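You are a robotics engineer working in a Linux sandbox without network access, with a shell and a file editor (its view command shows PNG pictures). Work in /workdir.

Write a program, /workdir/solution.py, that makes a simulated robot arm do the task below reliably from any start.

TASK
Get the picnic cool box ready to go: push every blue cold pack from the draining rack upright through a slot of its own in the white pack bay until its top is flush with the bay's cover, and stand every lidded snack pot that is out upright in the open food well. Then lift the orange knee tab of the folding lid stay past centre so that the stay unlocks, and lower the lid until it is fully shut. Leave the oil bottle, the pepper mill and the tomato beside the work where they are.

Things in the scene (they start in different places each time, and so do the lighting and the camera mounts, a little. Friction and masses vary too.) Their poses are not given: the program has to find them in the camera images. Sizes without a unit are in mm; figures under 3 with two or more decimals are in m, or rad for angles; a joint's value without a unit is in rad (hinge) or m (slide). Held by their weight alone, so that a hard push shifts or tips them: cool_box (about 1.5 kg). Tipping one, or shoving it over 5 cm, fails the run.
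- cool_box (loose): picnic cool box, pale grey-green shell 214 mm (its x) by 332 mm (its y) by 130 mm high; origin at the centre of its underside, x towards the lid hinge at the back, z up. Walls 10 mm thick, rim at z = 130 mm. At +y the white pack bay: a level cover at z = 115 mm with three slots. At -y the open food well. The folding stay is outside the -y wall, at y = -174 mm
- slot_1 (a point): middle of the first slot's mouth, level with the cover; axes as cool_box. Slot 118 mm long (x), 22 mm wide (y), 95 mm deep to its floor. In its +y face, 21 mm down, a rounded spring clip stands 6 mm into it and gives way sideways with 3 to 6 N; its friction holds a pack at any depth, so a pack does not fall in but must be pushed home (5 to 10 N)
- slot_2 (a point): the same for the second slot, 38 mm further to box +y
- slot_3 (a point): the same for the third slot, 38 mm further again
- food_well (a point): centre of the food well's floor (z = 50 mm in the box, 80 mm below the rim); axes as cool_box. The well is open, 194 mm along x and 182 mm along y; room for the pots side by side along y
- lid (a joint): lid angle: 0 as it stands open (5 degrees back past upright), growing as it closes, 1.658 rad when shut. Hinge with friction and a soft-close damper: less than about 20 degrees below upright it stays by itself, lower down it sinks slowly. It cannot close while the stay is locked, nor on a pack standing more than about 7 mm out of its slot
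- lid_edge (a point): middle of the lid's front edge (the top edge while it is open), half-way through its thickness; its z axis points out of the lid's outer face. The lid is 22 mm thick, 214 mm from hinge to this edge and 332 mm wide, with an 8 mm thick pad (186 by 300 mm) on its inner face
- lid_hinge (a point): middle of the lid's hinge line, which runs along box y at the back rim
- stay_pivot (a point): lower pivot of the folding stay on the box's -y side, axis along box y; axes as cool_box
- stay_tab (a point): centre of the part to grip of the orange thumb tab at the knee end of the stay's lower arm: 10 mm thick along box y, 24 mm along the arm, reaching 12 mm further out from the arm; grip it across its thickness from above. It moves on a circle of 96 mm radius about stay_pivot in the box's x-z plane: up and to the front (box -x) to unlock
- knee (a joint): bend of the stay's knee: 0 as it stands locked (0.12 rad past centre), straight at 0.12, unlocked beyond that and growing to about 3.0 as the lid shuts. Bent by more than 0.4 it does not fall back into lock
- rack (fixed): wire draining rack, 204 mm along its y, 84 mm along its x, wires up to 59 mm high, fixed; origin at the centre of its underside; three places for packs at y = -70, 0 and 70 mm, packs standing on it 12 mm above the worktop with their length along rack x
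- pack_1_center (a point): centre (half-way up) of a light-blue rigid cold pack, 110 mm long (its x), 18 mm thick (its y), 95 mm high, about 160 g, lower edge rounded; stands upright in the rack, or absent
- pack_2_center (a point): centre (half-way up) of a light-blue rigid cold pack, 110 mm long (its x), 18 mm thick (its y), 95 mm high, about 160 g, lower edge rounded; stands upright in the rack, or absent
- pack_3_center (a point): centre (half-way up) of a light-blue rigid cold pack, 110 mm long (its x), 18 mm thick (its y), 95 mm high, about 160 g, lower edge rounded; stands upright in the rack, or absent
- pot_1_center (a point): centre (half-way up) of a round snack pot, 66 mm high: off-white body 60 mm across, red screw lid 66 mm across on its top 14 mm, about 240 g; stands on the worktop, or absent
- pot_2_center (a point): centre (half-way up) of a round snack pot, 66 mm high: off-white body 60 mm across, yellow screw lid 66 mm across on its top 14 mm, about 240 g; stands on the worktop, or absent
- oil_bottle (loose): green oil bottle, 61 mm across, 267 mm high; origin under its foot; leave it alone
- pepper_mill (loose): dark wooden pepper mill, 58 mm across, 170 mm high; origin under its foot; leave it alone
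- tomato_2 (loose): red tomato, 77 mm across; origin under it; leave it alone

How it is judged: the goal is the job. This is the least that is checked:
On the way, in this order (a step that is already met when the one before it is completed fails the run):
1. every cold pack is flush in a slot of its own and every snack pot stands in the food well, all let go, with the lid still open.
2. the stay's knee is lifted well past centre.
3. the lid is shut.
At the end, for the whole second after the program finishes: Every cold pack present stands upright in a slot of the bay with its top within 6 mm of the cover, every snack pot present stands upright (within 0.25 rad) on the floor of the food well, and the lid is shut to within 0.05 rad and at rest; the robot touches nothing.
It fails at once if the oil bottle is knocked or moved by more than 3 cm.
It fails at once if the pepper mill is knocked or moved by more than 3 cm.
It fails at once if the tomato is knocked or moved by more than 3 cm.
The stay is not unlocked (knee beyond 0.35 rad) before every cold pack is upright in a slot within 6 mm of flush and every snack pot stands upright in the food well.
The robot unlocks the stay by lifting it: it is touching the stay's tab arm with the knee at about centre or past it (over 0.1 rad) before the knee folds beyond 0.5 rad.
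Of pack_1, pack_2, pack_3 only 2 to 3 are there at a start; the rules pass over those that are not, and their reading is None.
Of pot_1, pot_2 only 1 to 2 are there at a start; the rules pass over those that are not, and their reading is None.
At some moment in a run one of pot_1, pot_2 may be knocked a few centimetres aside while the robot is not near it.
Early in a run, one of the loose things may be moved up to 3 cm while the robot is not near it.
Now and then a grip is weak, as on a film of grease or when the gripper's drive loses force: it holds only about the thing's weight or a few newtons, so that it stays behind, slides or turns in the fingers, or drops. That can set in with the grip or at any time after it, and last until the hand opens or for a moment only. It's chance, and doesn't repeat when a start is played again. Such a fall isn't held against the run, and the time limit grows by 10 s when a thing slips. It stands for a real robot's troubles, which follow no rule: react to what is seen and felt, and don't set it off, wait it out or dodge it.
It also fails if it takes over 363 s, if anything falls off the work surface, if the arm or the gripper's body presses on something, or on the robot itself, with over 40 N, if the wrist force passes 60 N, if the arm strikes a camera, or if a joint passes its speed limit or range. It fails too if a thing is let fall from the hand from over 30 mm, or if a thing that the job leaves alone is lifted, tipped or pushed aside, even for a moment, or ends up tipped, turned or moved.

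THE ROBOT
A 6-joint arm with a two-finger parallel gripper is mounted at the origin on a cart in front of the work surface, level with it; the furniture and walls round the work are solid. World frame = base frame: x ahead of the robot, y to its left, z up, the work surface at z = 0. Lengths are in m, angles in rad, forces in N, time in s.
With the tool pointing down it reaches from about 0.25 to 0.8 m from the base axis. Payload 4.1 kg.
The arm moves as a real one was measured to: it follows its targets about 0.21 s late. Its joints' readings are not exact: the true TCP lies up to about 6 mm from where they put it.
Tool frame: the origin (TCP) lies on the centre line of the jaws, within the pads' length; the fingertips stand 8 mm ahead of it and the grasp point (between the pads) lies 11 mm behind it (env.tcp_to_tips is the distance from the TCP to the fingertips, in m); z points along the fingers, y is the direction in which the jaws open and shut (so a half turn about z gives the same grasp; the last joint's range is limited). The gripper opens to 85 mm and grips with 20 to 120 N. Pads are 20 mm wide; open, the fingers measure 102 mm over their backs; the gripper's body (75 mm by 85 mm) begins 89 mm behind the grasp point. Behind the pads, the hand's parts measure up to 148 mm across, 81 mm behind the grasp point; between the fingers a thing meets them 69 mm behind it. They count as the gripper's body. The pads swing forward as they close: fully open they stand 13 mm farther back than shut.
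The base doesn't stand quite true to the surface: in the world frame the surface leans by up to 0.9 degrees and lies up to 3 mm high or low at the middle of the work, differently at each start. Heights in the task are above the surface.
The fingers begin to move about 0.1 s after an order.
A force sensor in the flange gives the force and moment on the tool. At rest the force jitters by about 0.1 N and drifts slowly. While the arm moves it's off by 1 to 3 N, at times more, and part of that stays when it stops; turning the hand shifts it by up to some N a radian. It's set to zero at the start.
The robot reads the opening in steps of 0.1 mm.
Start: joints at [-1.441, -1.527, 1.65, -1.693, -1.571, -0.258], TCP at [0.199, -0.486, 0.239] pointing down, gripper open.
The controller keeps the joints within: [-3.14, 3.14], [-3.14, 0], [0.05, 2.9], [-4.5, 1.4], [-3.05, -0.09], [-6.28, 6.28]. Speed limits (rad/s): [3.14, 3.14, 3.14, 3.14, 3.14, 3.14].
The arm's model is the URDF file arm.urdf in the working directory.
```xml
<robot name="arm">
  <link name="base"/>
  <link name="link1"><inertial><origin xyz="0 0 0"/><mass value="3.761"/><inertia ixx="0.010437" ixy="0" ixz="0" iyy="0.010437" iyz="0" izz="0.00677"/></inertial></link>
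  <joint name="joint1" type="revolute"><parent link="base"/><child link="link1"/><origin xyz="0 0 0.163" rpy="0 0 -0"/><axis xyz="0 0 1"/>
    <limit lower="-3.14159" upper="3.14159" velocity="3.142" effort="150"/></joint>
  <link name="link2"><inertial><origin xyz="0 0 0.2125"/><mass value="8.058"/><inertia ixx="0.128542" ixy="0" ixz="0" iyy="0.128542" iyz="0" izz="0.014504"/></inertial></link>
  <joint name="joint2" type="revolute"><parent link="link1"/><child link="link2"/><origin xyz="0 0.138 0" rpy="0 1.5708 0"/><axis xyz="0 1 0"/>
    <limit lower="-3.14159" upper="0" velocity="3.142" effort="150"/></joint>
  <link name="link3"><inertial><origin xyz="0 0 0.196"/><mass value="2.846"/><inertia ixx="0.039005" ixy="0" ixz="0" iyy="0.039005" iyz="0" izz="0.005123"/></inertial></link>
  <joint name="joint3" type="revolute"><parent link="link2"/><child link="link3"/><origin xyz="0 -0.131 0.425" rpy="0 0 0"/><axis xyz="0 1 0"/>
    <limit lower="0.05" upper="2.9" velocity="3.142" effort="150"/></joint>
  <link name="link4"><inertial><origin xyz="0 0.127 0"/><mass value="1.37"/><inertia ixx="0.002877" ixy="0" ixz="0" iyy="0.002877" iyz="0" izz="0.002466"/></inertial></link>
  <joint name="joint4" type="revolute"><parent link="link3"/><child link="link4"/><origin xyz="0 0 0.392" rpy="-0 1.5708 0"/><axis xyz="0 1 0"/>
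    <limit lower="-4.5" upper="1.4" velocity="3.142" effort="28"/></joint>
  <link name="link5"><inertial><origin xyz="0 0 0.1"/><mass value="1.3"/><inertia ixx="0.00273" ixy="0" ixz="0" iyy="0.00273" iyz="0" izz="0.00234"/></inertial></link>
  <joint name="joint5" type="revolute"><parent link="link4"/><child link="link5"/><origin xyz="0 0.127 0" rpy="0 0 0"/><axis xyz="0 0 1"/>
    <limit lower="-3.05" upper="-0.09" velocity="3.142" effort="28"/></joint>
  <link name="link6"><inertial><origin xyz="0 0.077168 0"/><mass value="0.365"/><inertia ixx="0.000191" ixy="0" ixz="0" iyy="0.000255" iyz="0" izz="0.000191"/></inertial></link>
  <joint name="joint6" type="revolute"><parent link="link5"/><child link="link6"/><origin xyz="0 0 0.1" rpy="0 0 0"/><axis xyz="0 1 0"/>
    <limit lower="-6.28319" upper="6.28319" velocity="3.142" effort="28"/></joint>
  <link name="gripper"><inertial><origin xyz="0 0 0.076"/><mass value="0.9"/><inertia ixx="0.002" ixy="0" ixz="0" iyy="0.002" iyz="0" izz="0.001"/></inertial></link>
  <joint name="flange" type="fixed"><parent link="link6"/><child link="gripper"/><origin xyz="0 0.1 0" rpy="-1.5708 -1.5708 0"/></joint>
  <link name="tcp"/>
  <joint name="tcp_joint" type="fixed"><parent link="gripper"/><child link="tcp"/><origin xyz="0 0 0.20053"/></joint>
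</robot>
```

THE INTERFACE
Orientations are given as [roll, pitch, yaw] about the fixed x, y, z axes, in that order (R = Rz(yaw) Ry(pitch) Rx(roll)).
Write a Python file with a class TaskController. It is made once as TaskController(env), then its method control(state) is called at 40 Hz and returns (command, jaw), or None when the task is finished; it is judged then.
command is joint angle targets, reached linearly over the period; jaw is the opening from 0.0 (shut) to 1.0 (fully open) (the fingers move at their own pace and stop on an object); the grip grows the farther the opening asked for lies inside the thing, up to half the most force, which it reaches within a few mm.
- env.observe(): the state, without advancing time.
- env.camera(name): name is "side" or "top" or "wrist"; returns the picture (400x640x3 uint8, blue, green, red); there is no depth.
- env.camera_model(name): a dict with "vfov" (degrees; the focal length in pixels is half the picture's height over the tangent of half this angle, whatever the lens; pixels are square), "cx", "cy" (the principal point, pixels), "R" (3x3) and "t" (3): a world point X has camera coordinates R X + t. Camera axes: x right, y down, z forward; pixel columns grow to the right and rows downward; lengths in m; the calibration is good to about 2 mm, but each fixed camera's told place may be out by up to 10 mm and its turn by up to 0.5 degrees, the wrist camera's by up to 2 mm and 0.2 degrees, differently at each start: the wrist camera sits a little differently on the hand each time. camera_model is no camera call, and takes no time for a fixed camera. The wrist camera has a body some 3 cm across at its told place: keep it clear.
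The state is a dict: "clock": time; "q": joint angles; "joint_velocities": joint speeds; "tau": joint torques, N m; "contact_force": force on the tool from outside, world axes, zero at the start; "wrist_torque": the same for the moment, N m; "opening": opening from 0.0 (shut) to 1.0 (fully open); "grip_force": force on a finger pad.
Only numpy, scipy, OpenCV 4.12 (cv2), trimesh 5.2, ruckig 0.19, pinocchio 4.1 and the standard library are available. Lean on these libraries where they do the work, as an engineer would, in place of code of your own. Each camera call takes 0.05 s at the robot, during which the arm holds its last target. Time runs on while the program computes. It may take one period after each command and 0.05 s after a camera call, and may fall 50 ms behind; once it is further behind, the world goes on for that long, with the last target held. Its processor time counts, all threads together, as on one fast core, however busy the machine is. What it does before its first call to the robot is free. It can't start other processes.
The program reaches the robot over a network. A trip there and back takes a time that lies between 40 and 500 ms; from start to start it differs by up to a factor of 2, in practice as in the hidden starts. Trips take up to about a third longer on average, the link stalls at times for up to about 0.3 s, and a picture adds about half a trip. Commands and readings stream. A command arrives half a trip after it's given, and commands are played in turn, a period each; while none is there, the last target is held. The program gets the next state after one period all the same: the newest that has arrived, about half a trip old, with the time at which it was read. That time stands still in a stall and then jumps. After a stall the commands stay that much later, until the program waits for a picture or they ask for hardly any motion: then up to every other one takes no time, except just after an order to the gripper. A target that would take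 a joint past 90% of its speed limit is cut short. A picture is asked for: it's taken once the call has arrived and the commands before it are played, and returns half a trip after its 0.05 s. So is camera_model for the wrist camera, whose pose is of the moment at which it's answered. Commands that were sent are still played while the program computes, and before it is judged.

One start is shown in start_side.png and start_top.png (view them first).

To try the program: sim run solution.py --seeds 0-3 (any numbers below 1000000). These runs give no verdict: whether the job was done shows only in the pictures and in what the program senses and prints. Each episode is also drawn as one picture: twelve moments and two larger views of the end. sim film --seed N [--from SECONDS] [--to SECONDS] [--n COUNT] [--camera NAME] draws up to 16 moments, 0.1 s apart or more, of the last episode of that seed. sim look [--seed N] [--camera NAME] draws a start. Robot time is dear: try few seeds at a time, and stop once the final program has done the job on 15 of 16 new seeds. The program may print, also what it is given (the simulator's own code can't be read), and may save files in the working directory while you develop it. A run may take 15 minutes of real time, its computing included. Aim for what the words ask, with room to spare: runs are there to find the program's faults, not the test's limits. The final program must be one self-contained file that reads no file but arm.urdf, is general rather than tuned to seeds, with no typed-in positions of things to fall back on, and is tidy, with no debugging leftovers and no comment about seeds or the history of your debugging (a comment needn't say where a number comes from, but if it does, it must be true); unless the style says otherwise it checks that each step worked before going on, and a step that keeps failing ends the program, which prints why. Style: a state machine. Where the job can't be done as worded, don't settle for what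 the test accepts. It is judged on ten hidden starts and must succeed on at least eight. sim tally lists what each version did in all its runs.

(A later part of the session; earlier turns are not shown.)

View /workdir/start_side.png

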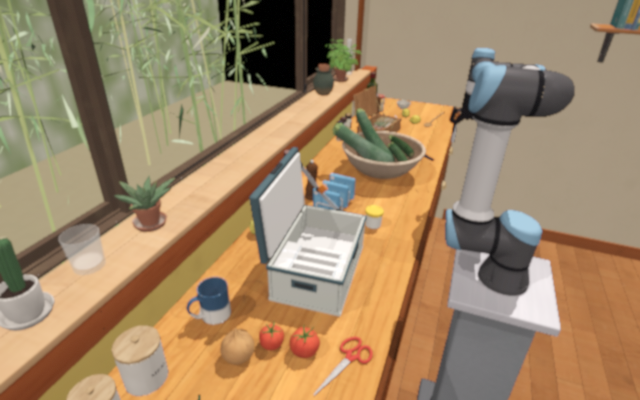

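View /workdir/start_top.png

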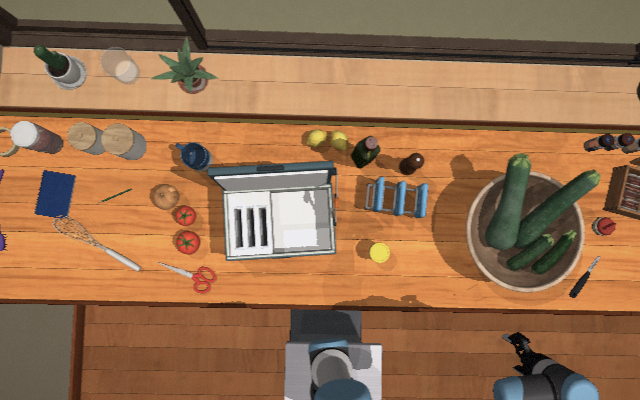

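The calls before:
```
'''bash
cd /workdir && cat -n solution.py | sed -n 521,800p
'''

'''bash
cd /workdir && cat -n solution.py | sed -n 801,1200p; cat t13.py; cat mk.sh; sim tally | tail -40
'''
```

```text
   521	        pin.framesForwardKinematics(self.model, self.data, np.asarray(q))
   522	        return self.data.oMf[self.tcp].homogeneous
   523	
   524	    def inverse(self, goal, q):
   525	        for _ in range(30):
   526	            error = pin.log6(pin.SE3(np.linalg.inv(self.forward(q)) @ goal)).vector
   527	            if np.linalg.norm(error) < 1e-6:
   528	                if np.all((q > self.model.lowerPositionLimit + 0.03) & (q < self.model.upperPositionLimit - 0.03)):
   529	                    return q
   530	                break
   531	            q = q + np.linalg.solve(pin.computeFrameJacobian(self.model, self.data, q, self.tcp), error)
   532	        raise StepFailed(f"the point {goal[:3, 3].round(3)} is out of reach")
   533	
   534	    @property
   535	    def target(self):
   536	        return self.forward(self.q)
   537	
   538	    @property
   539	    def measured(self):
   540	        return self.forward(self.state["q"])
   541	
   542	    @property
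   543	    def force(self):
   544	        return np.array(self.state["contact_force"])
   545	
   546	    @property
   547	    def width(self):
   548	        return self.state["opening"] * JAW_SPAN
   549	
   550	    def tips(self, width):
   551	        """How far the fingertips stand ahead of the TCP at this opening."""
   552	        return self.env.tcp_to_tips - TIP_RETREAT * (width / JAW_SPAN) ** 2.5
   553	
   554	    def plan(self, poses, speed):
   555	        """Joint targets along straight legs through the poses, smoothed so that speeds change gently."""
   556	        poses = np.array([self.target, *poses])
   557	        start = Rotation.from_matrix(poses[0, :3, :3])
   558	        knots = np.column_stack([poses[:, :3, 3], (start.inv() * Rotation.from_matrix(poses[:, :3, :3])).as_rotvec()])
   559	        lengths, turns = np.linalg.norm(np.diff(knots, axis=0).reshape(-1, 2, 3), axis=2).T
   560	        durations = np.maximum(lengths / speed, turns / TURN_SPEED)
   561	        times = np.r_[0, np.cumsum(durations + 1e-6)]
   562	        ramp = 2 * int(1 + 2.5 * np.sqrt(speed / 0.1)) + 1
   563	        clock = np.arange(-ramp * PERIOD, times[-1] + (ramp + 1) * PERIOD, PERIOD)
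   564	        samples = np.column_stack([np.interp(clock, times, column) for column in knots.T])
   565	        for _ in range(2):
   566	            samples = uniform_filter1d(samples, ramp, axis=0, mode="nearest")
   567	        path, goal = [self.q], np.eye(4)
   568	        for sample in samples:
   569	            goal[:3, :3], goal[:3, 3] = poses[0, :3, :3] @ pin.exp3(sample[3:]), sample[:3]
   570	            path.append(self.inverse(goal, path[-1]))
   571	        if abs(np.diff(path, axis=0)).max() > MAX_JOINT_SPEED * PERIOD:
   572	            raise StepFailed("the path would turn a joint too fast")
   573	        return path
   574	
   575	    def move(self, *poses, speed=0.25, limit=None, lead=np.inf, baseline=None):
   576	        """Move through the poses and come to rest. Returns False if stopped by a force of `limit`.
   577	
   578	        Readings are late, so a move into contact may get no further than `lead` ahead of them.
   579	        """
   580	        if baseline is None:
   581	            baseline = self.force
   582	
   583	        def blocked():
   584	            return limit is not None and np.linalg.norm(self.force - baseline) > limit
   585	
   586	        for q in self.plan(poses, speed):
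   587	            deadline = self.state["clock"] + 3.0
   588	            while distance(self.forward(q), self.measured) > lead and self.state["clock"] < deadline and not blocked():
   589	                yield
   590	            if blocked() or self.state["clock"] >= deadline:
   591	                yield from self.yield_to_contact()
   592	                return False
   593	            self.q = q
   594	            yield
   595	        yield from self.settle()
   596	        return not blocked()
   597	
   598	    def yield_to_contact(self):
   599	        """Take the target back to where the arm was when it felt the contact."""
   600	        for q in np.linspace(self.q, self.state["q"], 5)[1:]:
   601	            self.q = q
   602	            yield
   603	        yield from self.pause(0.6)
   604	
   605	    def settle(self):
   606	        deadline = self.state["clock"] + 1.6
   607	        while self.state["clock"] < deadline and (abs(self.state["q"] - self.q).max() > 4e-4
   608	                                                  or abs(self.state["joint_velocities"]).max() > 0.015):
   609	            yield
   610	
   611	    def pause(self, seconds):
   612	        end = self.state["clock"] + seconds
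   613	        while self.state["clock"] < end:
   614	            yield
   615	
   616	    def set_jaws(self, width):
   617	        """Order an opening and wait until the fingers are there or have stopped on something."""
   618	        self.jaw = width / JAW_SPAN
   619	        first = last = self.width
   620	        began = still_since = self.state["clock"]
   621	        while abs(self.width - width) > 0.0008:
   622	            yield
   623	            now = self.state["clock"]
   624	            if abs(self.width - last) > 0.00025:
   625	                last, still_since = self.width, now
   626	            if now - still_since > 0.3 and (abs(last - first) > 0.001 or now - began > 2.0):
   627	                return
   628	
   629	    def look_from_top(self):
   630	        return View(self.env.camera("top"), self.cameras["top"], self.extrinsics("top"))
   631	
   632	    def look(self):
   633	        """A wrist picture of the arm at rest, with the fingers masked out."""
   634	        image, tool = self.env.camera("wrist"), self.measured
   635	        inner, tip = self.width / 2, self.tips(self.width)
   636	        finger = [corners((-0.0115, 0.0115), (inner - 0.0015, inner + 0.010), (tip + 0.001, tip - 0.070)),
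   637	                  corners((-0.016, 0.016), (inner + 0.004, inner + 0.018), (tip - 0.050, tip - 0.080)),
   638	                  corners((-0.021, 0.021), (max(inner - 0.025, 0.0), 0.080), (tip - 0.085, tip - 0.110))]
   639	        fingers = [transform(tool, part * (1, side, 1)) for side in (1, -1) for part in finger]
   640	        return View(image, self.cameras["wrist"], self.tool_to_camera @ np.linalg.inv(tool), fingers)
   641	
   642	
   643	# ---------------------------------------------------------------- the task
   644	
   645	class TaskController:
   646	    """A state machine: each state is a generator that runs the robot and returns the next state."""
   647	
   648	    def __init__(self, env):
   649	        self.robot = Robot(env)
   650	        self.box = None                  # latest pose of the cool box
   651	        self.lean_known = False
   652	        self.rack = None                 # pose of one of the rack's places
   653	        self.rack_places = []            # rough poses of the packs still to be fetched
   654	        self.pack_count = 0
   655	        self.flush = set()               # slots whose pack has been felt to be home
   656	        self.pots = {}                   # colour: where the pot's foot was last seen outside the box
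   657	        self.stowed = {}                 # colour: foot of the pot in the box's frame
   658	        self.slot_y = None               # the slot being worked on
   659	        self.pack_out = None             # how far the pack in that slot stands out
   660	        self.colour = None               # the pot being worked on
   661	        self.grasp = None                # the tool's pose when it took the pack
   662	        self.held = None                 # pose of that pack in the tool's frame
   663	        self.tab = None                  # elevation of the stay's tab
   664	        self.attempts = Counter()
   665	        self.machine = self.run()
   666	
   667	    def control(self, state):
   668	        self.robot.state = state
   669	        try:
   670	            next(self.machine)
   671	        except StopIteration:
   672	            return None
   673	        return self.robot.q, self.robot.jaw
   674	
   675	    def run(self):
   676	        # For each state, the state to go on with when it fails.
   677	        fallbacks = {
   678	            self.survey: self.survey,
   679	            self.inspect: self.inspect,
   680	            self.pick_pack: self.inspect,
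   681	            self.carry_pack: self.return_pack,
   682	            self.insert_pack: self.return_pack,
   683	            self.return_pack: self.return_pack,
   684	            self.regrip_pack: self.inspect,
   685	            self.press_pack: self.inspect,
   686	            self.pick_pot: self.inspect,
   687	            self.place_pot: self.inspect,
   688	            self.check_worktop: self.inspect,
   689	            self.inspect_stay: self.inspect_stay,
   690	            self.lift_tab: self.inspect_stay,
   691	            self.lower_lid: self.lower_lid,
   692	        }
   693	        state = self.survey
   694	        try:
   695	            while state is not None:
   696	                try:
   697	                    state = yield from state()
   698	                except StepFailed as failure:
   699	                    print(f"{self.robot.state['clock']:.1f} s, {state.__name__}: {failure}")
   700	                    self.count_try(state, f"{state.__name__} keeps failing: {failure}")
   701	                    state = fallbacks[state]
   702	            print("The cool box is packed and shut.")
   703	        except GiveUp as reason:
   704	            print(f"Giving up: {reason}")
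   705	
   706	    def count_try(self, what, complaint):
   707	        self.attempts[what] += 1
   708	        if self.attempts[what] >= MAX_TRIES:
   709	            raise GiveUp(complaint)
   710	
   711	    # ---- shared motions and measurements
   712	
   713	    @property
   714	    def ground(self):
   715	        """The worktop: level, at the height of the box's underside."""
   716	        return pose(z=self.box[2, 3])
   717	
   718	    def side_of_stay(self, tool):
   719	        return np.sign(local(self.box, tool[:3, 3])[1] - STAY_PIVOT[1])
   720	
   721	    def travel(self, goal, height=TRAVEL_Z, then=(), speed=0.3):
   722	        """Go up, across and down to the goal, passing in front of the stay."""
   723	        here = self.robot.target
   724	        height += self.box[2, 3]
   725	        route = [raised(end, max(0.0, height - end[2, 3])) for end in (here, goal)]
   726	        side = self.side_of_stay(here)
   727	        if side != self.side_of_stay(goal):
   728	            height = max(end[2, 3] for end in route) - self.box[2, 3]
   729	            for offset in (0.05 * side, -0.05 * side):
   730	                gate = route[-1].copy()
   731	                gate[:3, 3] = transform(self.box, (GATE_X, STAY_PIVOT[1] + offset, height))
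   732	                route.insert(-1, gate)
   733	        yield from self.robot.move(*route, goal, *then, speed=speed)
   734	
   735	    def track_box(self, view):
   736	        """The box's lean is taken from the first close look, while the empty slots show it best."""
   737	        box, quality = refine_box(view, self.box, 0.0005 if self.lean_known else 0.01)
   738	        if quality < 0.55:
   739	            raise StepFailed("the box's edges are not where they should be")
   740	        self.box, self.lean_known = box, True
   741	
   742	    def track_held_pack(self, view):
   743	        """Measure the pack in the fingers, where it may have slid or turned."""
   744	        if not self.holds(PACK_WIDTH):
   745	            raise StepFailed("the pack has slipped out of the fingers")
   746	        tool = self.robot.measured
   747	        top = 1.05 * PACK_CLOUD[PACK_CLOUD[:, 2] > 0]
   748	        others = [transform(self.box @ pose(SLOT_X, y, COVER_Z - PACK_HALF[2]), top) for y in self.flush]
   749	        view.hide(others + view.fingers[:len(view.fingers) // 2])    # only the camera's finger covers the pack
   750	        pack, quality = find_held_pack(view, tool, self.held)
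   751	        if quality < 0.5:
   752	            raise StepFailed("the pack cannot be made out in the fingers")
   753	        self.held = np.linalg.inv(tool) @ pack
   754	        turn = coordinates(DOWN @ self.held)[4]
   755	        if not PACK_TURNS[0] < turn < PACK_TURNS[1]:
   756	            raise StepFailed(f"the pack has turned by {turn:.2f} rad in the fingers")
   757	        view.hide([*view.fingers, transform(pack, PACK_CLOUD * (1.02, 1.15, 1.02))])
   758	
   759	    def packs_in_rack(self, view):
   760	        """The packs in the top view, nearest the box first. The rack is where the most bars stand side by side."""
   761	        bars = [bar for bar in find_packs(view, self.ground, -0.06) if abs(local(self.box, bar[:3, 3])[1]) > 0.2]
   762	
   763	        def beside(place):
   764	            offsets = [abs(coordinates(np.linalg.inv(place) @ bar)) for bar in bars]
   765	            return [bar for bar, (x, y, *_, yaw) in zip(bars, offsets)
   766	                    if x < 0.06 and y < 2.4 * RACK_PITCH and yaw < 0.4]
   767	
   768	        if self.rack is None and bars:
   769	            self.rack = max(bars, key=lambda bar: len(beside(bar)))
   770	        return sorted(beside(self.rack), key=lambda pack: distance(pack, self.box)) if bars else []
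   771	
   772	    def holds(self, width):
   773	        """The fingers give a few mm as they grip."""
   774	        return -0.008 < self.robot.width - width < 0.003
   775	
   776	    def over_slot(self, height):
   777	        """The tool's pose that has the held pack upright, its lower edge this far above the slot's mouth."""
   778	        return self.box @ pose(SLOT_X, self.slot_y, COVER_Z + PACK_HALF[2] + height) @ np.linalg.inv(self.held)
   779	
   780	    # ---- states
   781	
   782	    def survey(self):
   783	        """Find the box, the packs and the pots from above, while the arm is still out of the way."""
   784	        yield from self.robot.pause(0.2)
   785	        view = self.robot.look_from_top()
   786	        self.box, quality = find_box(view)
   787	        if quality < 0.5:
   788	            raise StepFailed("no cool box in the top view")
   789	        self.rack = None
   790	        self.rack_places = self.packs_in_rack(view)
   791	        self.pack_count = len(self.rack_places)
   792	        feet = {colour: find_pot(view, self.ground, colour) for colour in POT_COLOURS}
   793	        self.pots = {colour: foot for colour, foot in feet.items() if foot is not None}
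   794	        if not 2 <= self.pack_count <= len(SLOT_YS) or not self.pots:
   795	            raise StepFailed(f"{self.pack_count} packs and {len(self.pots)} pots in the top view")
   796	        return self.inspect
   797	
   798	    def inspect(self):
   799	        """Look into the box and choose what to do next."""
   800	        yield from self.travel(self.box @ hand(0.025, 0.075, TRAVEL_Z))
```

```text
   801	        yield from self.robot.set_jaws(JAW_SPAN)
   802	        view = self.robot.look()
   803	        self.track_box(view)
   804	        heights = {y: pack_height(view, self.box, y) for y in SLOT_YS}
   805	        for y, height in heights.items():
   806	            if height is not None and (height > FLUSH_AS_SEEN or y not in self.flush):
   807	                self.slot_y, self.pack_out = y, height
   808	                return self.press_pack if height < MAX_PRESS_HEIGHT else self.regrip_pack
   809	        free = [y for y, height in heights.items() if height is None]
   810	        missing = self.pack_count - len(SLOT_YS) + len(free)
   811	        if missing > 0:
   812	            # Filling towards -y keeps the packs already in from lying behind the held one in the picture.
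   813	            self.slot_y = free[missing - 1]
   814	            return self.pick_pack
   815	        self.stowed = {}
   816	        for colour in self.pots:
   817	            foot = find_pot(view, self.box @ pose(z=WELL_Z), colour)
   818	            if foot is not None and np.all(abs(local(self.box, foot)[:2] - (0, WELL_Y)) < WELL_HALF):
   819	                self.stowed[colour] = local(self.box, foot)
   820	        waiting = [colour for colour in self.pots if colour not in self.stowed]
   821	        if waiting:
   822	            self.colour = min(waiting, key=lambda colour: np.linalg.norm(self.pots[colour] - self.box[:3, 3]))
   823	            return self.pick_pot
   824	        return self.check_worktop
   825	
   826	    def check_worktop(self):
   827	        """Make sure that the first survey overlooked nothing, for the lid is not opened again."""
   828	        yield from self.robot.pause(0.1)
   829	        view = self.robot.look_from_top()
   830	        packs = self.packs_in_rack(view)
   831	        if packs and self.pack_count < len(SLOT_YS):
   832	            self.rack_places, self.pack_count = packs, self.pack_count + 1
   833	            return self.inspect
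   834	        for colour in set(POT_COLOURS) - set(self.pots):
   835	            foot = find_pot(view, self.ground, colour)
   836	            if foot is not None:
   837	                self.pots[colour] = foot
   838	                return self.inspect
   839	        return self.inspect_stay
   840	
   841	    def pick_pack(self):
   842	        """Measure the next pack from straight above and grip it across its thickness."""
   843	        robot = self.robot
   844	        self.rack_places = self.rack_places or self.packs_in_rack(robot.look_from_top())
   845	        if not self.rack_places:
   846	            raise GiveUp("a pack stands neither in the rack nor in a slot; lying flat it is too wide to grip")
   847	        pack = self.rack_places[0]
   848	        for _ in range(3):
   849	            yield from self.travel(level(pack) @ hand(0.03, -0.014, 0.15), 0.2)
   850	            yield from robot.set_jaws(JAW_SPAN)
   851	            view, expected = robot.look(), pack
   852	            seen = [found for found in find_packs(view, self.ground, -0.22) if distance(found, expected) < 0.05]
   853	            if not seen:
   854	                self.rack_places.pop(0)
   855	                raise StepFailed("the pack is no longer at its place in the rack")
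   856	            rough = min(seen, key=lambda found: distance(found, expected))
   857	            pack, quality = fit_pack(view, rough, (0.015, 0.01, 0.004, 0.03, 0.01, 0.08), (12, 8, 4, 2))
   858	            if quality > 0.4 and distance(pack, expected) < 0.015:
   859	                break
   860	        else:
   861	            raise StepFailed("no clear view of the pack")
   862	        self.rack_places[0] = pack
   863	        between_pads = level(pack @ pose(z=PACK_HALF[2] - PACK_GRIP_DEPTH / 2))
   864	        grasp = between_pads @ hand(0, 0, robot.tips(PACK_WIDTH) - PACK_GRIP_DEPTH / 2)
   865	        robot.jaw = PACK_OPENING / JAW_SPAN
   866	        yield from robot.move(raised(grasp, PACK_GRIP_DEPTH + 0.015))
   867	        yield from robot.set_jaws(PACK_OPENING)
   868	        if not (yield from robot.move(grasp, speed=0.06, limit=12)):
   869	            raise StepFailed("the fingers met something on the way down")
   870	        yield from robot.set_jaws(0.0)
   871	        if not self.holds(PACK_WIDTH):
   872	            yield from robot.set_jaws(PACK_OPENING)
   873	            raise StepFailed("the fingers did not close on a pack")
   874	        self.grasp = grasp
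   875	        self.held = np.linalg.inv(hand(0, 0, robot.tips(PACK_WIDTH) + PACK_HALF[2] - PACK_GRIP_DEPTH))
   876	        return self.carry_pack
   877	
   878	    def carry_pack(self):
   879	        robot = self.robot
   880	        yield from robot.move(raised(self.grasp, CARRY_Z - RACK_SEAT), speed=0.2)
   881	        self.track_held_pack(robot.look())
   882	        if robot.state["grip_force"] < FIRM_GRIP:
   883	            raise StepFailed("the grip has gone weak")
   884	        yield from self.travel(self.over_slot(CARRY_Z - COVER_Z), 0.0)
   885	        return self.insert_pack
   886	
   887	    def insert_pack(self):
   888	        """Line the held pack up with its slot, both seen in one picture, and push it in as far as the fingers go."""
   889	        robot = self.robot
   890	        for _ in range(5):
   891	            view = robot.look()
   892	            self.track_held_pack(view)
   893	            self.track_box(view)
   894	            if distance(robot.target, self.over_slot(0.012)) < 0.005:
   895	                yield from robot.move(self.over_slot(0.005), speed=0.05)
   896	                if (yield from robot.move(self.over_slot(-0.008), speed=0.008, limit=10, lead=FEEL_LEAD)):
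   897	                    break
   898	            yield from robot.move(self.over_slot(0.012), speed=0.1)
   899	        else:
   900	            raise StepFailed("the pack does not find the slot's mouth")
   901	        room = local(self.box, self.over_slot(0.0)[:3, 3])[2] - robot.tips(PACK_WIDTH) - COVER_Z - 0.007
   902	        yield from robot.move(self.over_slot(-min(room, 0.08)), speed=0.02, limit=28, lead=PUSH_LEAD)
   903	        yield from robot.set_jaws(SLOT_OPENING)
   904	        self.rack_places.pop(0)
   905	        return self.inspect
   906	
   907	    def return_pack(self):
   908	        """Stand a badly held pack back in the rack, to take it afresh."""
   909	        robot = self.robot
   910	        if self.holds(PACK_WIDTH):
   911	            yield from self.travel(raised(self.grasp, CARRY_Z), 0.0, then=[raised(self.grasp, 0.1)], speed=0.2)
   912	            yield from robot.move(self.grasp, speed=0.02, limit=8, lead=PUSH_LEAD)
   913	        yield from robot.set_jaws(PACK_OPENING)
   914	        return self.pick_pack if self.side_of_stay(robot.target) < 0 else self.inspect
   915	
   916	    def regrip_pack(self):
   917	        """Take hold of a pack that stands too high to be pushed safely from above, and move it deeper."""
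   918	        robot = self.robot
   919	        self.count_try(("regrip", self.slot_y), "the pack does not go past the clip")
   920	
   921	        def tips_at(height):
   922	            return self.box @ hand(SLOT_X, self.slot_y, COVER_Z + height + robot.tips(PACK_WIDTH))
   923	
   924	        yield from robot.set_jaws(0.05)
   925	        yield from robot.move(tips_at(self.pack_out + 0.02))
   926	        if (yield from robot.move(tips_at(self.pack_out - 0.025), speed=0.03, limit=12, lead=0.010)):
   927	            yield from robot.set_jaws(0.0)
   928	            yield from robot.move(tips_at(0.02), speed=0.02, limit=25, lead=PUSH_LEAD)
   929	            yield from robot.set_jaws(SLOT_OPENING)
   930	        return self.inspect
   931	
   932	    def press_pack(self):
   933	        """Push the pack home with shut fingertips and feel that it ends level with the cover."""
   934	        robot = self.robot
   935	        self.count_try(("press", self.slot_y), "the pack does not stay flush")
   936	
   937	        def tips_at(height):
   938	            return self.box @ hand(SLOT_X, self.slot_y, COVER_Z + height + robot.tips(0.0))
   939	
   940	        robot.jaw = 0.0
   941	        yield from robot.move(tips_at(self.pack_out + 0.03), tips_at(self.pack_out + 0.012))
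   942	        yield from robot.set_jaws(0.0)
   943	        baseline = robot.force
   944	        if (yield from robot.move(tips_at(0.006), speed=0.02, limit=25, lead=PUSH_LEAD)):
   945	            yield from robot.move(tips_at(-0.008), speed=0.008, limit=18, lead=FEEL_LEAD, baseline=baseline)
   946	        height = local(self.box, robot.measured[:3, 3])[2] - robot.tips(0.0) - COVER_Z
   947	        if height > FLUSH_AS_FELT:
   948	            raise StepFailed(f"the pack stopped {1000 * height:.0f} mm above the cover")
   949	        self.flush.add(self.slot_y)
   950	        return self.inspect
   951	
   952	    def pick_pot(self):
   953	        robot = self.robot
   954	        self.count_try(("pot", self.colour), f"the {self.colour} pot does not get into the well")
   955	        view = robot.look_from_top()
   956	        expected = find_pot(view, self.ground, self.colour)
   957	        if expected is None:
   958	            expected = self.pots[self.colour]
   959	        elif np.all(abs(local(self.box, expected)[:2]) < BAND[:2]):
   960	            raise StepFailed(f"the {self.colour} pot is in the box but not standing on the well's floor")
   961	        heading = free_heading(view, expected, coordinates(self.box)[5])
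   962	        yield from self.travel(pose(*expected) @ hand(0.045, -0.014, 0.21))
   963	        foot = find_pot(robot.look(), self.ground, self.colour)
   964	        if foot is None or np.linalg.norm(foot - expected) > 0.035:
   965	            raise StepFailed(f"the {self.colour} pot is not standing where it was")
   966	        self.pots[self.colour] = foot
   967	        grasp = hand(0, 0, POT_GRIP_Z + robot.tips(POT_WIDTH), yaw=heading)
   968	        yield from robot.move(pose(*foot) @ raised(grasp, 0.15), pose(*foot) @ raised(grasp, POT_HEIGHT))
   969	        if not (yield from robot.move(pose(*foot) @ grasp, speed=0.05, limit=12, lead=0.015)):
   970	            raise StepFailed("the fingers met something on the way down")
   971	        yield from robot.set_jaws(0.0)
   972	        if not self.holds(POT_WIDTH):
   973	            yield from robot.set_jaws(JAW_SPAN)
   974	            raise StepFailed("the fingers did not close on the pot")
   975	        return self.place_pot
   976	
   977	    def place_pot(self):
   978	        robot = self.robot
   979	
   980	        def room(place):
   981	            return min([POT_WIDTH + 0.012, *(np.linalg.norm(foot[:2] - place) for foot in self.stowed.values())])
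   982	
   983	        place = max(POT_PLACES, key=room)
   984	
   985	        def foot_at(height):
   986	            return self.box @ hand(*place, height + POT_GRIP_Z + robot.tips(POT_WIDTH))
   987	
   988	        yield from self.travel(foot_at(CARRY_Z), foot_at(CARRY_Z)[2, 3] - self.box[2, 3], speed=0.22)
   989	        if not self.holds(POT_WIDTH):
   990	            raise StepFailed("the pot slipped out of the fingers")
   991	        # The pot may have slid down the pads, so the floor is felt for from well above it.
   992	        yield from robot.move(foot_at(WELL_Z + POT_HEIGHT - POT_GRIP_Z), speed=0.1)
   993	        yield from robot.move(foot_at(WELL_Z - 0.012), speed=0.012, limit=7, lead=0.003)
   994	        yield from robot.set_jaws(JAW_SPAN)
   995	        return self.inspect
   996	
   997	    def inspect_stay(self):
   998	        """See from outside, with the pale box behind it, how far the tab has been lifted."""
   999	        robot = self.robot
  1000	        yield from self.travel(self.box @ hand(0.02, STAY_PIVOT[1] - 0.11, TRAVEL_Z + 0.02), TRAVEL_Z + 0.02)
  1001	        yield from robot.set_jaws(JAW_SPAN)
  1002	        view = robot.look()
  1003	        self.track_box(view)
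  1004	        self.tab = find_tab(view, self.box)
  1005	        if self.tab is None:
  1006	            raise StepFailed("the orange tab cannot be seen")
  1007	        return self.lower_lid if self.tab > TAB_LOCKED + TAB_UNLOCKED else self.lift_tab
  1008	
  1009	    def lift_tab(self):
  1010	        """Grip the tab and take it round the pivot, the hand turning with it."""
  1011	        robot = self.robot
  1012	        self.count_try("tab", "the stay does not stay unlocked")
  1013	
  1014	        def at_tab(elevation, back=0.0):
  1015	            return (tab_frame(self.box, elevation) @ pose(TAB_RADIUS, pitch=TAB_LOCKED - TAB_LEAN)
  1016	                    @ hand(0, 0, robot.tips(TAB_THICKNESS) - TAB_GRIP_DEPTH + back))
  1017	
  1018	        def let_go():
  1019	            yield from robot.set_jaws(TAB_OPENING)
  1020	            yield from robot.move(robot.target @ pose(z=-0.05), speed=0.1)
  1021	
  1022	        robot.jaw = TAB_OPENING / JAW_SPAN
  1023	        yield from robot.move(raised(at_tab(self.tab, 0.06), 0.02), at_tab(self.tab, 0.035))
  1024	        yield from robot.set_jaws(TAB_OPENING)
  1025	        try:
  1026	            if not (yield from robot.move(at_tab(self.tab), speed=0.04, limit=12)):
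  1027	                raise StepFailed("the fingers met the stay on the way down")
  1028	            baseline, give = robot.force, np.zeros(3)
  1029	            yield from robot.set_jaws(0.0)
  1030	            for stretch in np.split(np.linspace(self.tab, TAB_LOCKED + TAB_LIFT, 13)[1:], 4):
  1031	                if not self.holds(TAB_THICKNESS):
  1032	                    raise StepFailed("the tab is not between the fingers")
  1033	                # Go with the force, so that an error in the pivot's place does not drag the box about.
  1034	                give += (robot.force - baseline) / ARM_STIFFNESS
  1035	                arc = [pose(*give) @ at_tab(elevation) for elevation in stretch]
  1036	                if not (yield from robot.move(*arc, speed=0.02, limit=30, lead=0.008, baseline=baseline)):
  1037	                    raise StepFailed("the stay does not give")
  1038	        except StepFailed:
  1039	            yield from let_go()
  1040	            raise
  1041	        yield from let_go()
  1042	        return self.inspect_stay
  1043	
  1044	    def lower_lid(self):
  1045	        """Reach behind the lid's edge, follow it down and feel that it lies on the rim."""
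  1046	        robot = self.robot
  1047	
  1048	        def on_lid(angle, gap=0.0, radius=LID_PUSH_RADIUS):
  1049	            """Shut fingertips on the lid's outer face."""
  1050	            lid = self.box @ pose(*HINGE, pitch=LID_SHUT - angle)
  1051	            tips = local(self.box, transform(lid, (-radius, LID_PUSH_Y, LID_THICKNESS + gap)))
  1052	            lean = np.interp(angle, (0.5, 1.3), (LID_PUSH_LEAN, 0.0))
  1053	            return self.box @ hand(*tips, pitch=-lean) @ pose(z=-robot.tips(0.0))
  1054	
  1055	        robot.jaw = 0.0
  1056	        behind = on_lid(0.03, 0.022)
  1057	        above = raised(behind, 0.06)
  1058	        yield from robot.move(raised(robot.target, above[2, 3] - robot.target[2, 3]), above)
  1059	        yield from robot.set_jaws(0.0)
  1060	        if not (yield from robot.move(behind, speed=0.05, limit=12)):
  1061	            yield from robot.move(above)
  1062	            raise StepFailed("the fingers met the lid's edge")
  1063	        baseline = robot.force
  1064	        arc = [on_lid(angle, 0.010 * np.cos(angle)) for angle in np.linspace(0.15, LID_SHUT - 0.07, 20)]
  1065	        if (yield from robot.move(*arc, speed=0.05, limit=12, lead=0.025)):
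  1066	            yield from robot.move(on_lid(LID_SHUT, -0.008), speed=0.008, limit=12, lead=FEEL_LEAD, baseline=baseline)
  1067	        gap = local(self.box, robot.measured[:3, 3])[2] - robot.tips(0.0) - RIM_Z - LID_THICKNESS
  1068	        yield from robot.move(raised(robot.target, 0.08), speed=0.15)
  1069	        if gap > 0.005:
  1070	            raise StepFailed(f"the lid stopped {1000 * gap:.0f} mm short")
  1071	        return None
import glob,time,sys,old2
from sh import *
from collections import defaultdict
rng=np.random.default_rng(1);A=float(sys.argv[1])
yy,xx=np.mgrid[:400,:640]
def smear(s,u):
    s=dict(s);I=(s['im'].astype('f4')/255)**2.2;c=u+rng.normal(size=2)*40;sg=rng.uniform(60,140)
    a=(A*np.exp(-((xx-c[0])**2+(yy-c[1])**2)/2/sg**2))[...,None].astype('f4');B=cv2.GaussianBlur(I,(0,0),rng.uniform(20,40))
    s['im']=np.clip(255*((1-a)*I+a*B)**(1/2.2)+rng.normal(size=I.shape)*(2 if A else 0),0,255).astype('u1');return s
def mko(s):
    v=old2.View(s['im'],dict(vfov=np.degrees(2*np.arctan(200/s['focal'])),cx=s['pr'][0],cy=s['pr'][1]),s['W']);v.clear=s['clear'].copy();return v
R=defaultdict(list);held=np.linalg.inv(hand(0,0,.0077+.0475-.038))
def rec(k,ok,*a):
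    R[k].append(ok)
    if not ok: print(k,f,i,*a)
for f in sorted(glob.glob('d/r_*.pkl')):
    if '91645' in f or '46298' in f and A==-1: continue
    S=pickle.load(open(f,'rb'))['shots']
    for i,s in enumerate(S):
        w=s['who'];top=s['W'][2,3]>1.2
        if w=='pick_pack' and s['fits']:
            T=s['fits'][0][1];v=mk(smear(s,mk(s).project(T[:3,3])));g=pose(z=s['box'][2,3])
            c=[p for p in find_packs(v,g,-.22) if distance(p,T)<.05]
            if not c: rec('pick',False,'none');continue
            P,q=fit_pack(v,min(c,key=lambda p:distance(p,T)),(0.015, 0.01, 0.004, 0.03, 0.01, 0.08), (12, 8, 4, 2));d=coordinates(P)-coordinates(T)
            rec('pick',q>.4 and abs(d[0])<.004 and abs(d[1])<.003 and abs(d[2])<.005 and abs(d[5])<.04,d,q)
        if w in('carry_pack','insert_pack') and s['fits']:
            inner=s['width']/2;tip=.0078;H=[transform(s['tool'],p) for p in [corners((-0.0115, 0.0115), (inner - 0.0015, inner + 0.010), (tip + 0.001, tip - 0.070)),corners((-0.016, 0.016), (inner + 0.004, inner + 0.018), (tip - 0.050, tip - 0.080)),corners((-0.021, 0.021), (0, 0.080), (tip - 0.085, tip - 0.110))]]
            v=mk(smear(s,np.array([290,200])));cl=v.clear;v.hide(H);vo=mko(s);vo.hide(H)
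            T,q0=old2.find_held_pack(vo,s['tool'],held);P,q=find_held_pack(v,s['tool'],held);d=coordinates(np.linalg.inv(T)@P)
            rec('held',q>.6 and abs(d[0])<.0015 and abs(d[1])<.0008 and abs(d[2])<.005 and abs(d[4])<.025,w,d,q)
            if w=='insert_pack':
                v.clear=cl;v.clear[v.silhouette(transform(P,PACK_CLOUD*(1.02,1.15,1.02)))]=0;B=s['fits'][-1][1];B2,q=refine_box(v,s['box'],.0005);p=[0,.089,.115];d=transform(B,p)-transform(B2,p)
                rec('box',q>.6 and abs(d[:2]).max()<.0012,d,q)
        if w=='inspect' and s['fits']:
            B=s['fits'][-1][1];v=mk(smear(s,np.array([300,140])));vo=mko(s)
            for y in SLOT_YS:
                a,b=pack_height(v,B,y),old2.pack_height(vo,B,y)
                rec('height',(a is None)==(b is None) and (a is None or (a<.008 if b<.008 else abs(a-b)<.009)),y,a,b)
            if s['t']>70:
              v=mk(smear(s,np.array([140,160])))
              for c in POT_COLOURS:
                a,b=find_pot(v,B@pose(z=.05),c),old2.find_pot(vo,B@pose(z=.05),c);rec('well',(a is None)==(b is None),c,a,b)
        if w in('pick_pot','survey'):
            g=pose(z=0 if s['box'] is None else s['box'][2,3]);vo=mko(s)
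            for c in POT_COLOURS:
                b=old2.find_pot(vo,g,c)
                v=mk(smear(s,np.array([320,200]) if b is None else vo.project(b)));a=find_pot(v,g,c)
                if b is not None and (top or abs(vo.project(b)[0]-320)<80): rec('pot_top' if top else 'pot',a is not None and np.linalg.norm(a-b)<.005,c,a,b)
                if b is None: rec('nopot',a is None,c,a)
        if w=='survey':
            v=mk(smear(s,np.array([410,195])));B=s['fits'][0][1];n=[len([p for p in ps if abs(local(B,p[:3,3])[1])>.2]) for ps in (find_packs(v,np.eye(4),-.06),old2.find_packs(mko(s),np.eye(4)))];rec('packs_top',n[0]==n[1],n)
        if w=='inspect_stay' and s['fits']:
            B=s['fits'][-1][1];a,b=find_tab(mk(smear(s,np.array([450,210]))),B),old2.find_tab(mko(s),B);rec('tab',a is not None and abs(a-b)<.05,a,b)
print(A,{k:f'{sum(v)}/{len(v)}' for k,v in R.items()})
#!/bin/bash
(cat solution.py; echo "VERB=${1:-1}"; cat dev_tail.py) > dev.py
version 1, p0.py: 1 runs, on seeds 0; peak wrist force 0 N, highest fall 0 mm, largest shift of a thing to be left alone 0 mm
version 2, p1.py: 1 runs, on seeds 0; peak wrist force 1 N, highest fall 0 mm, largest shift of a thing to be left alone 1 mm
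version 3, dev.py: 1 runs, on seeds 0; peak wrist force 17 N, highest fall 0 mm, largest shift of a thing to be left alone 1 mm
version 4, dev.py: 1 runs, on seeds 0; peak wrist force 22 N, highest fall 0 mm, largest shift of a thing to be left alone 1 mm
version 5, dev.py: 3 runs, on seeds 1-2,11; peak wrist force 25 N, highest fall 0 mm, largest shift of a thing to be left alone 1 mm
version 6, dev.py: 8 runs, on seeds 1,6,17,20,23,25,100-101; peak wrist force 27 N, highest fall 0 mm, largest shift of a thing to be left alone 2 mm
version 7, devA.py: 1 runs, on seeds 17; peak wrist force 22 N, highest fall 118 mm, largest shift of a thing to be left alone 0 mm
version 8, devB.py: 1 runs, on seeds 6; peak wrist force 26 N, highest fall 86 mm, largest shift of a thing to be left alone 1 mm
version 9, solution.py: 8 runs, on seeds 2000-2007; peak wrist force 27 N, highest fall 0 mm, largest shift of a thing to be left alone 1 mm
version 10, dev.py: 1 runs, on seeds 2000; peak wrist force 2 N, highest fall 0 mm, largest shift of a thing to be left alone 1 mm
version 11, dev.py: 2 runs, on seeds 305,2000; peak wrist force 25 N, highest fall 0 mm, largest shift of a thing to be left alone 1 mm
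version 12, devA.py: 1 runs, on seeds 301; peak wrist force 27 N, highest fall 10 mm, largest shift of a thing to be left alone 0 mm
The program as it stands hasn't run.
```

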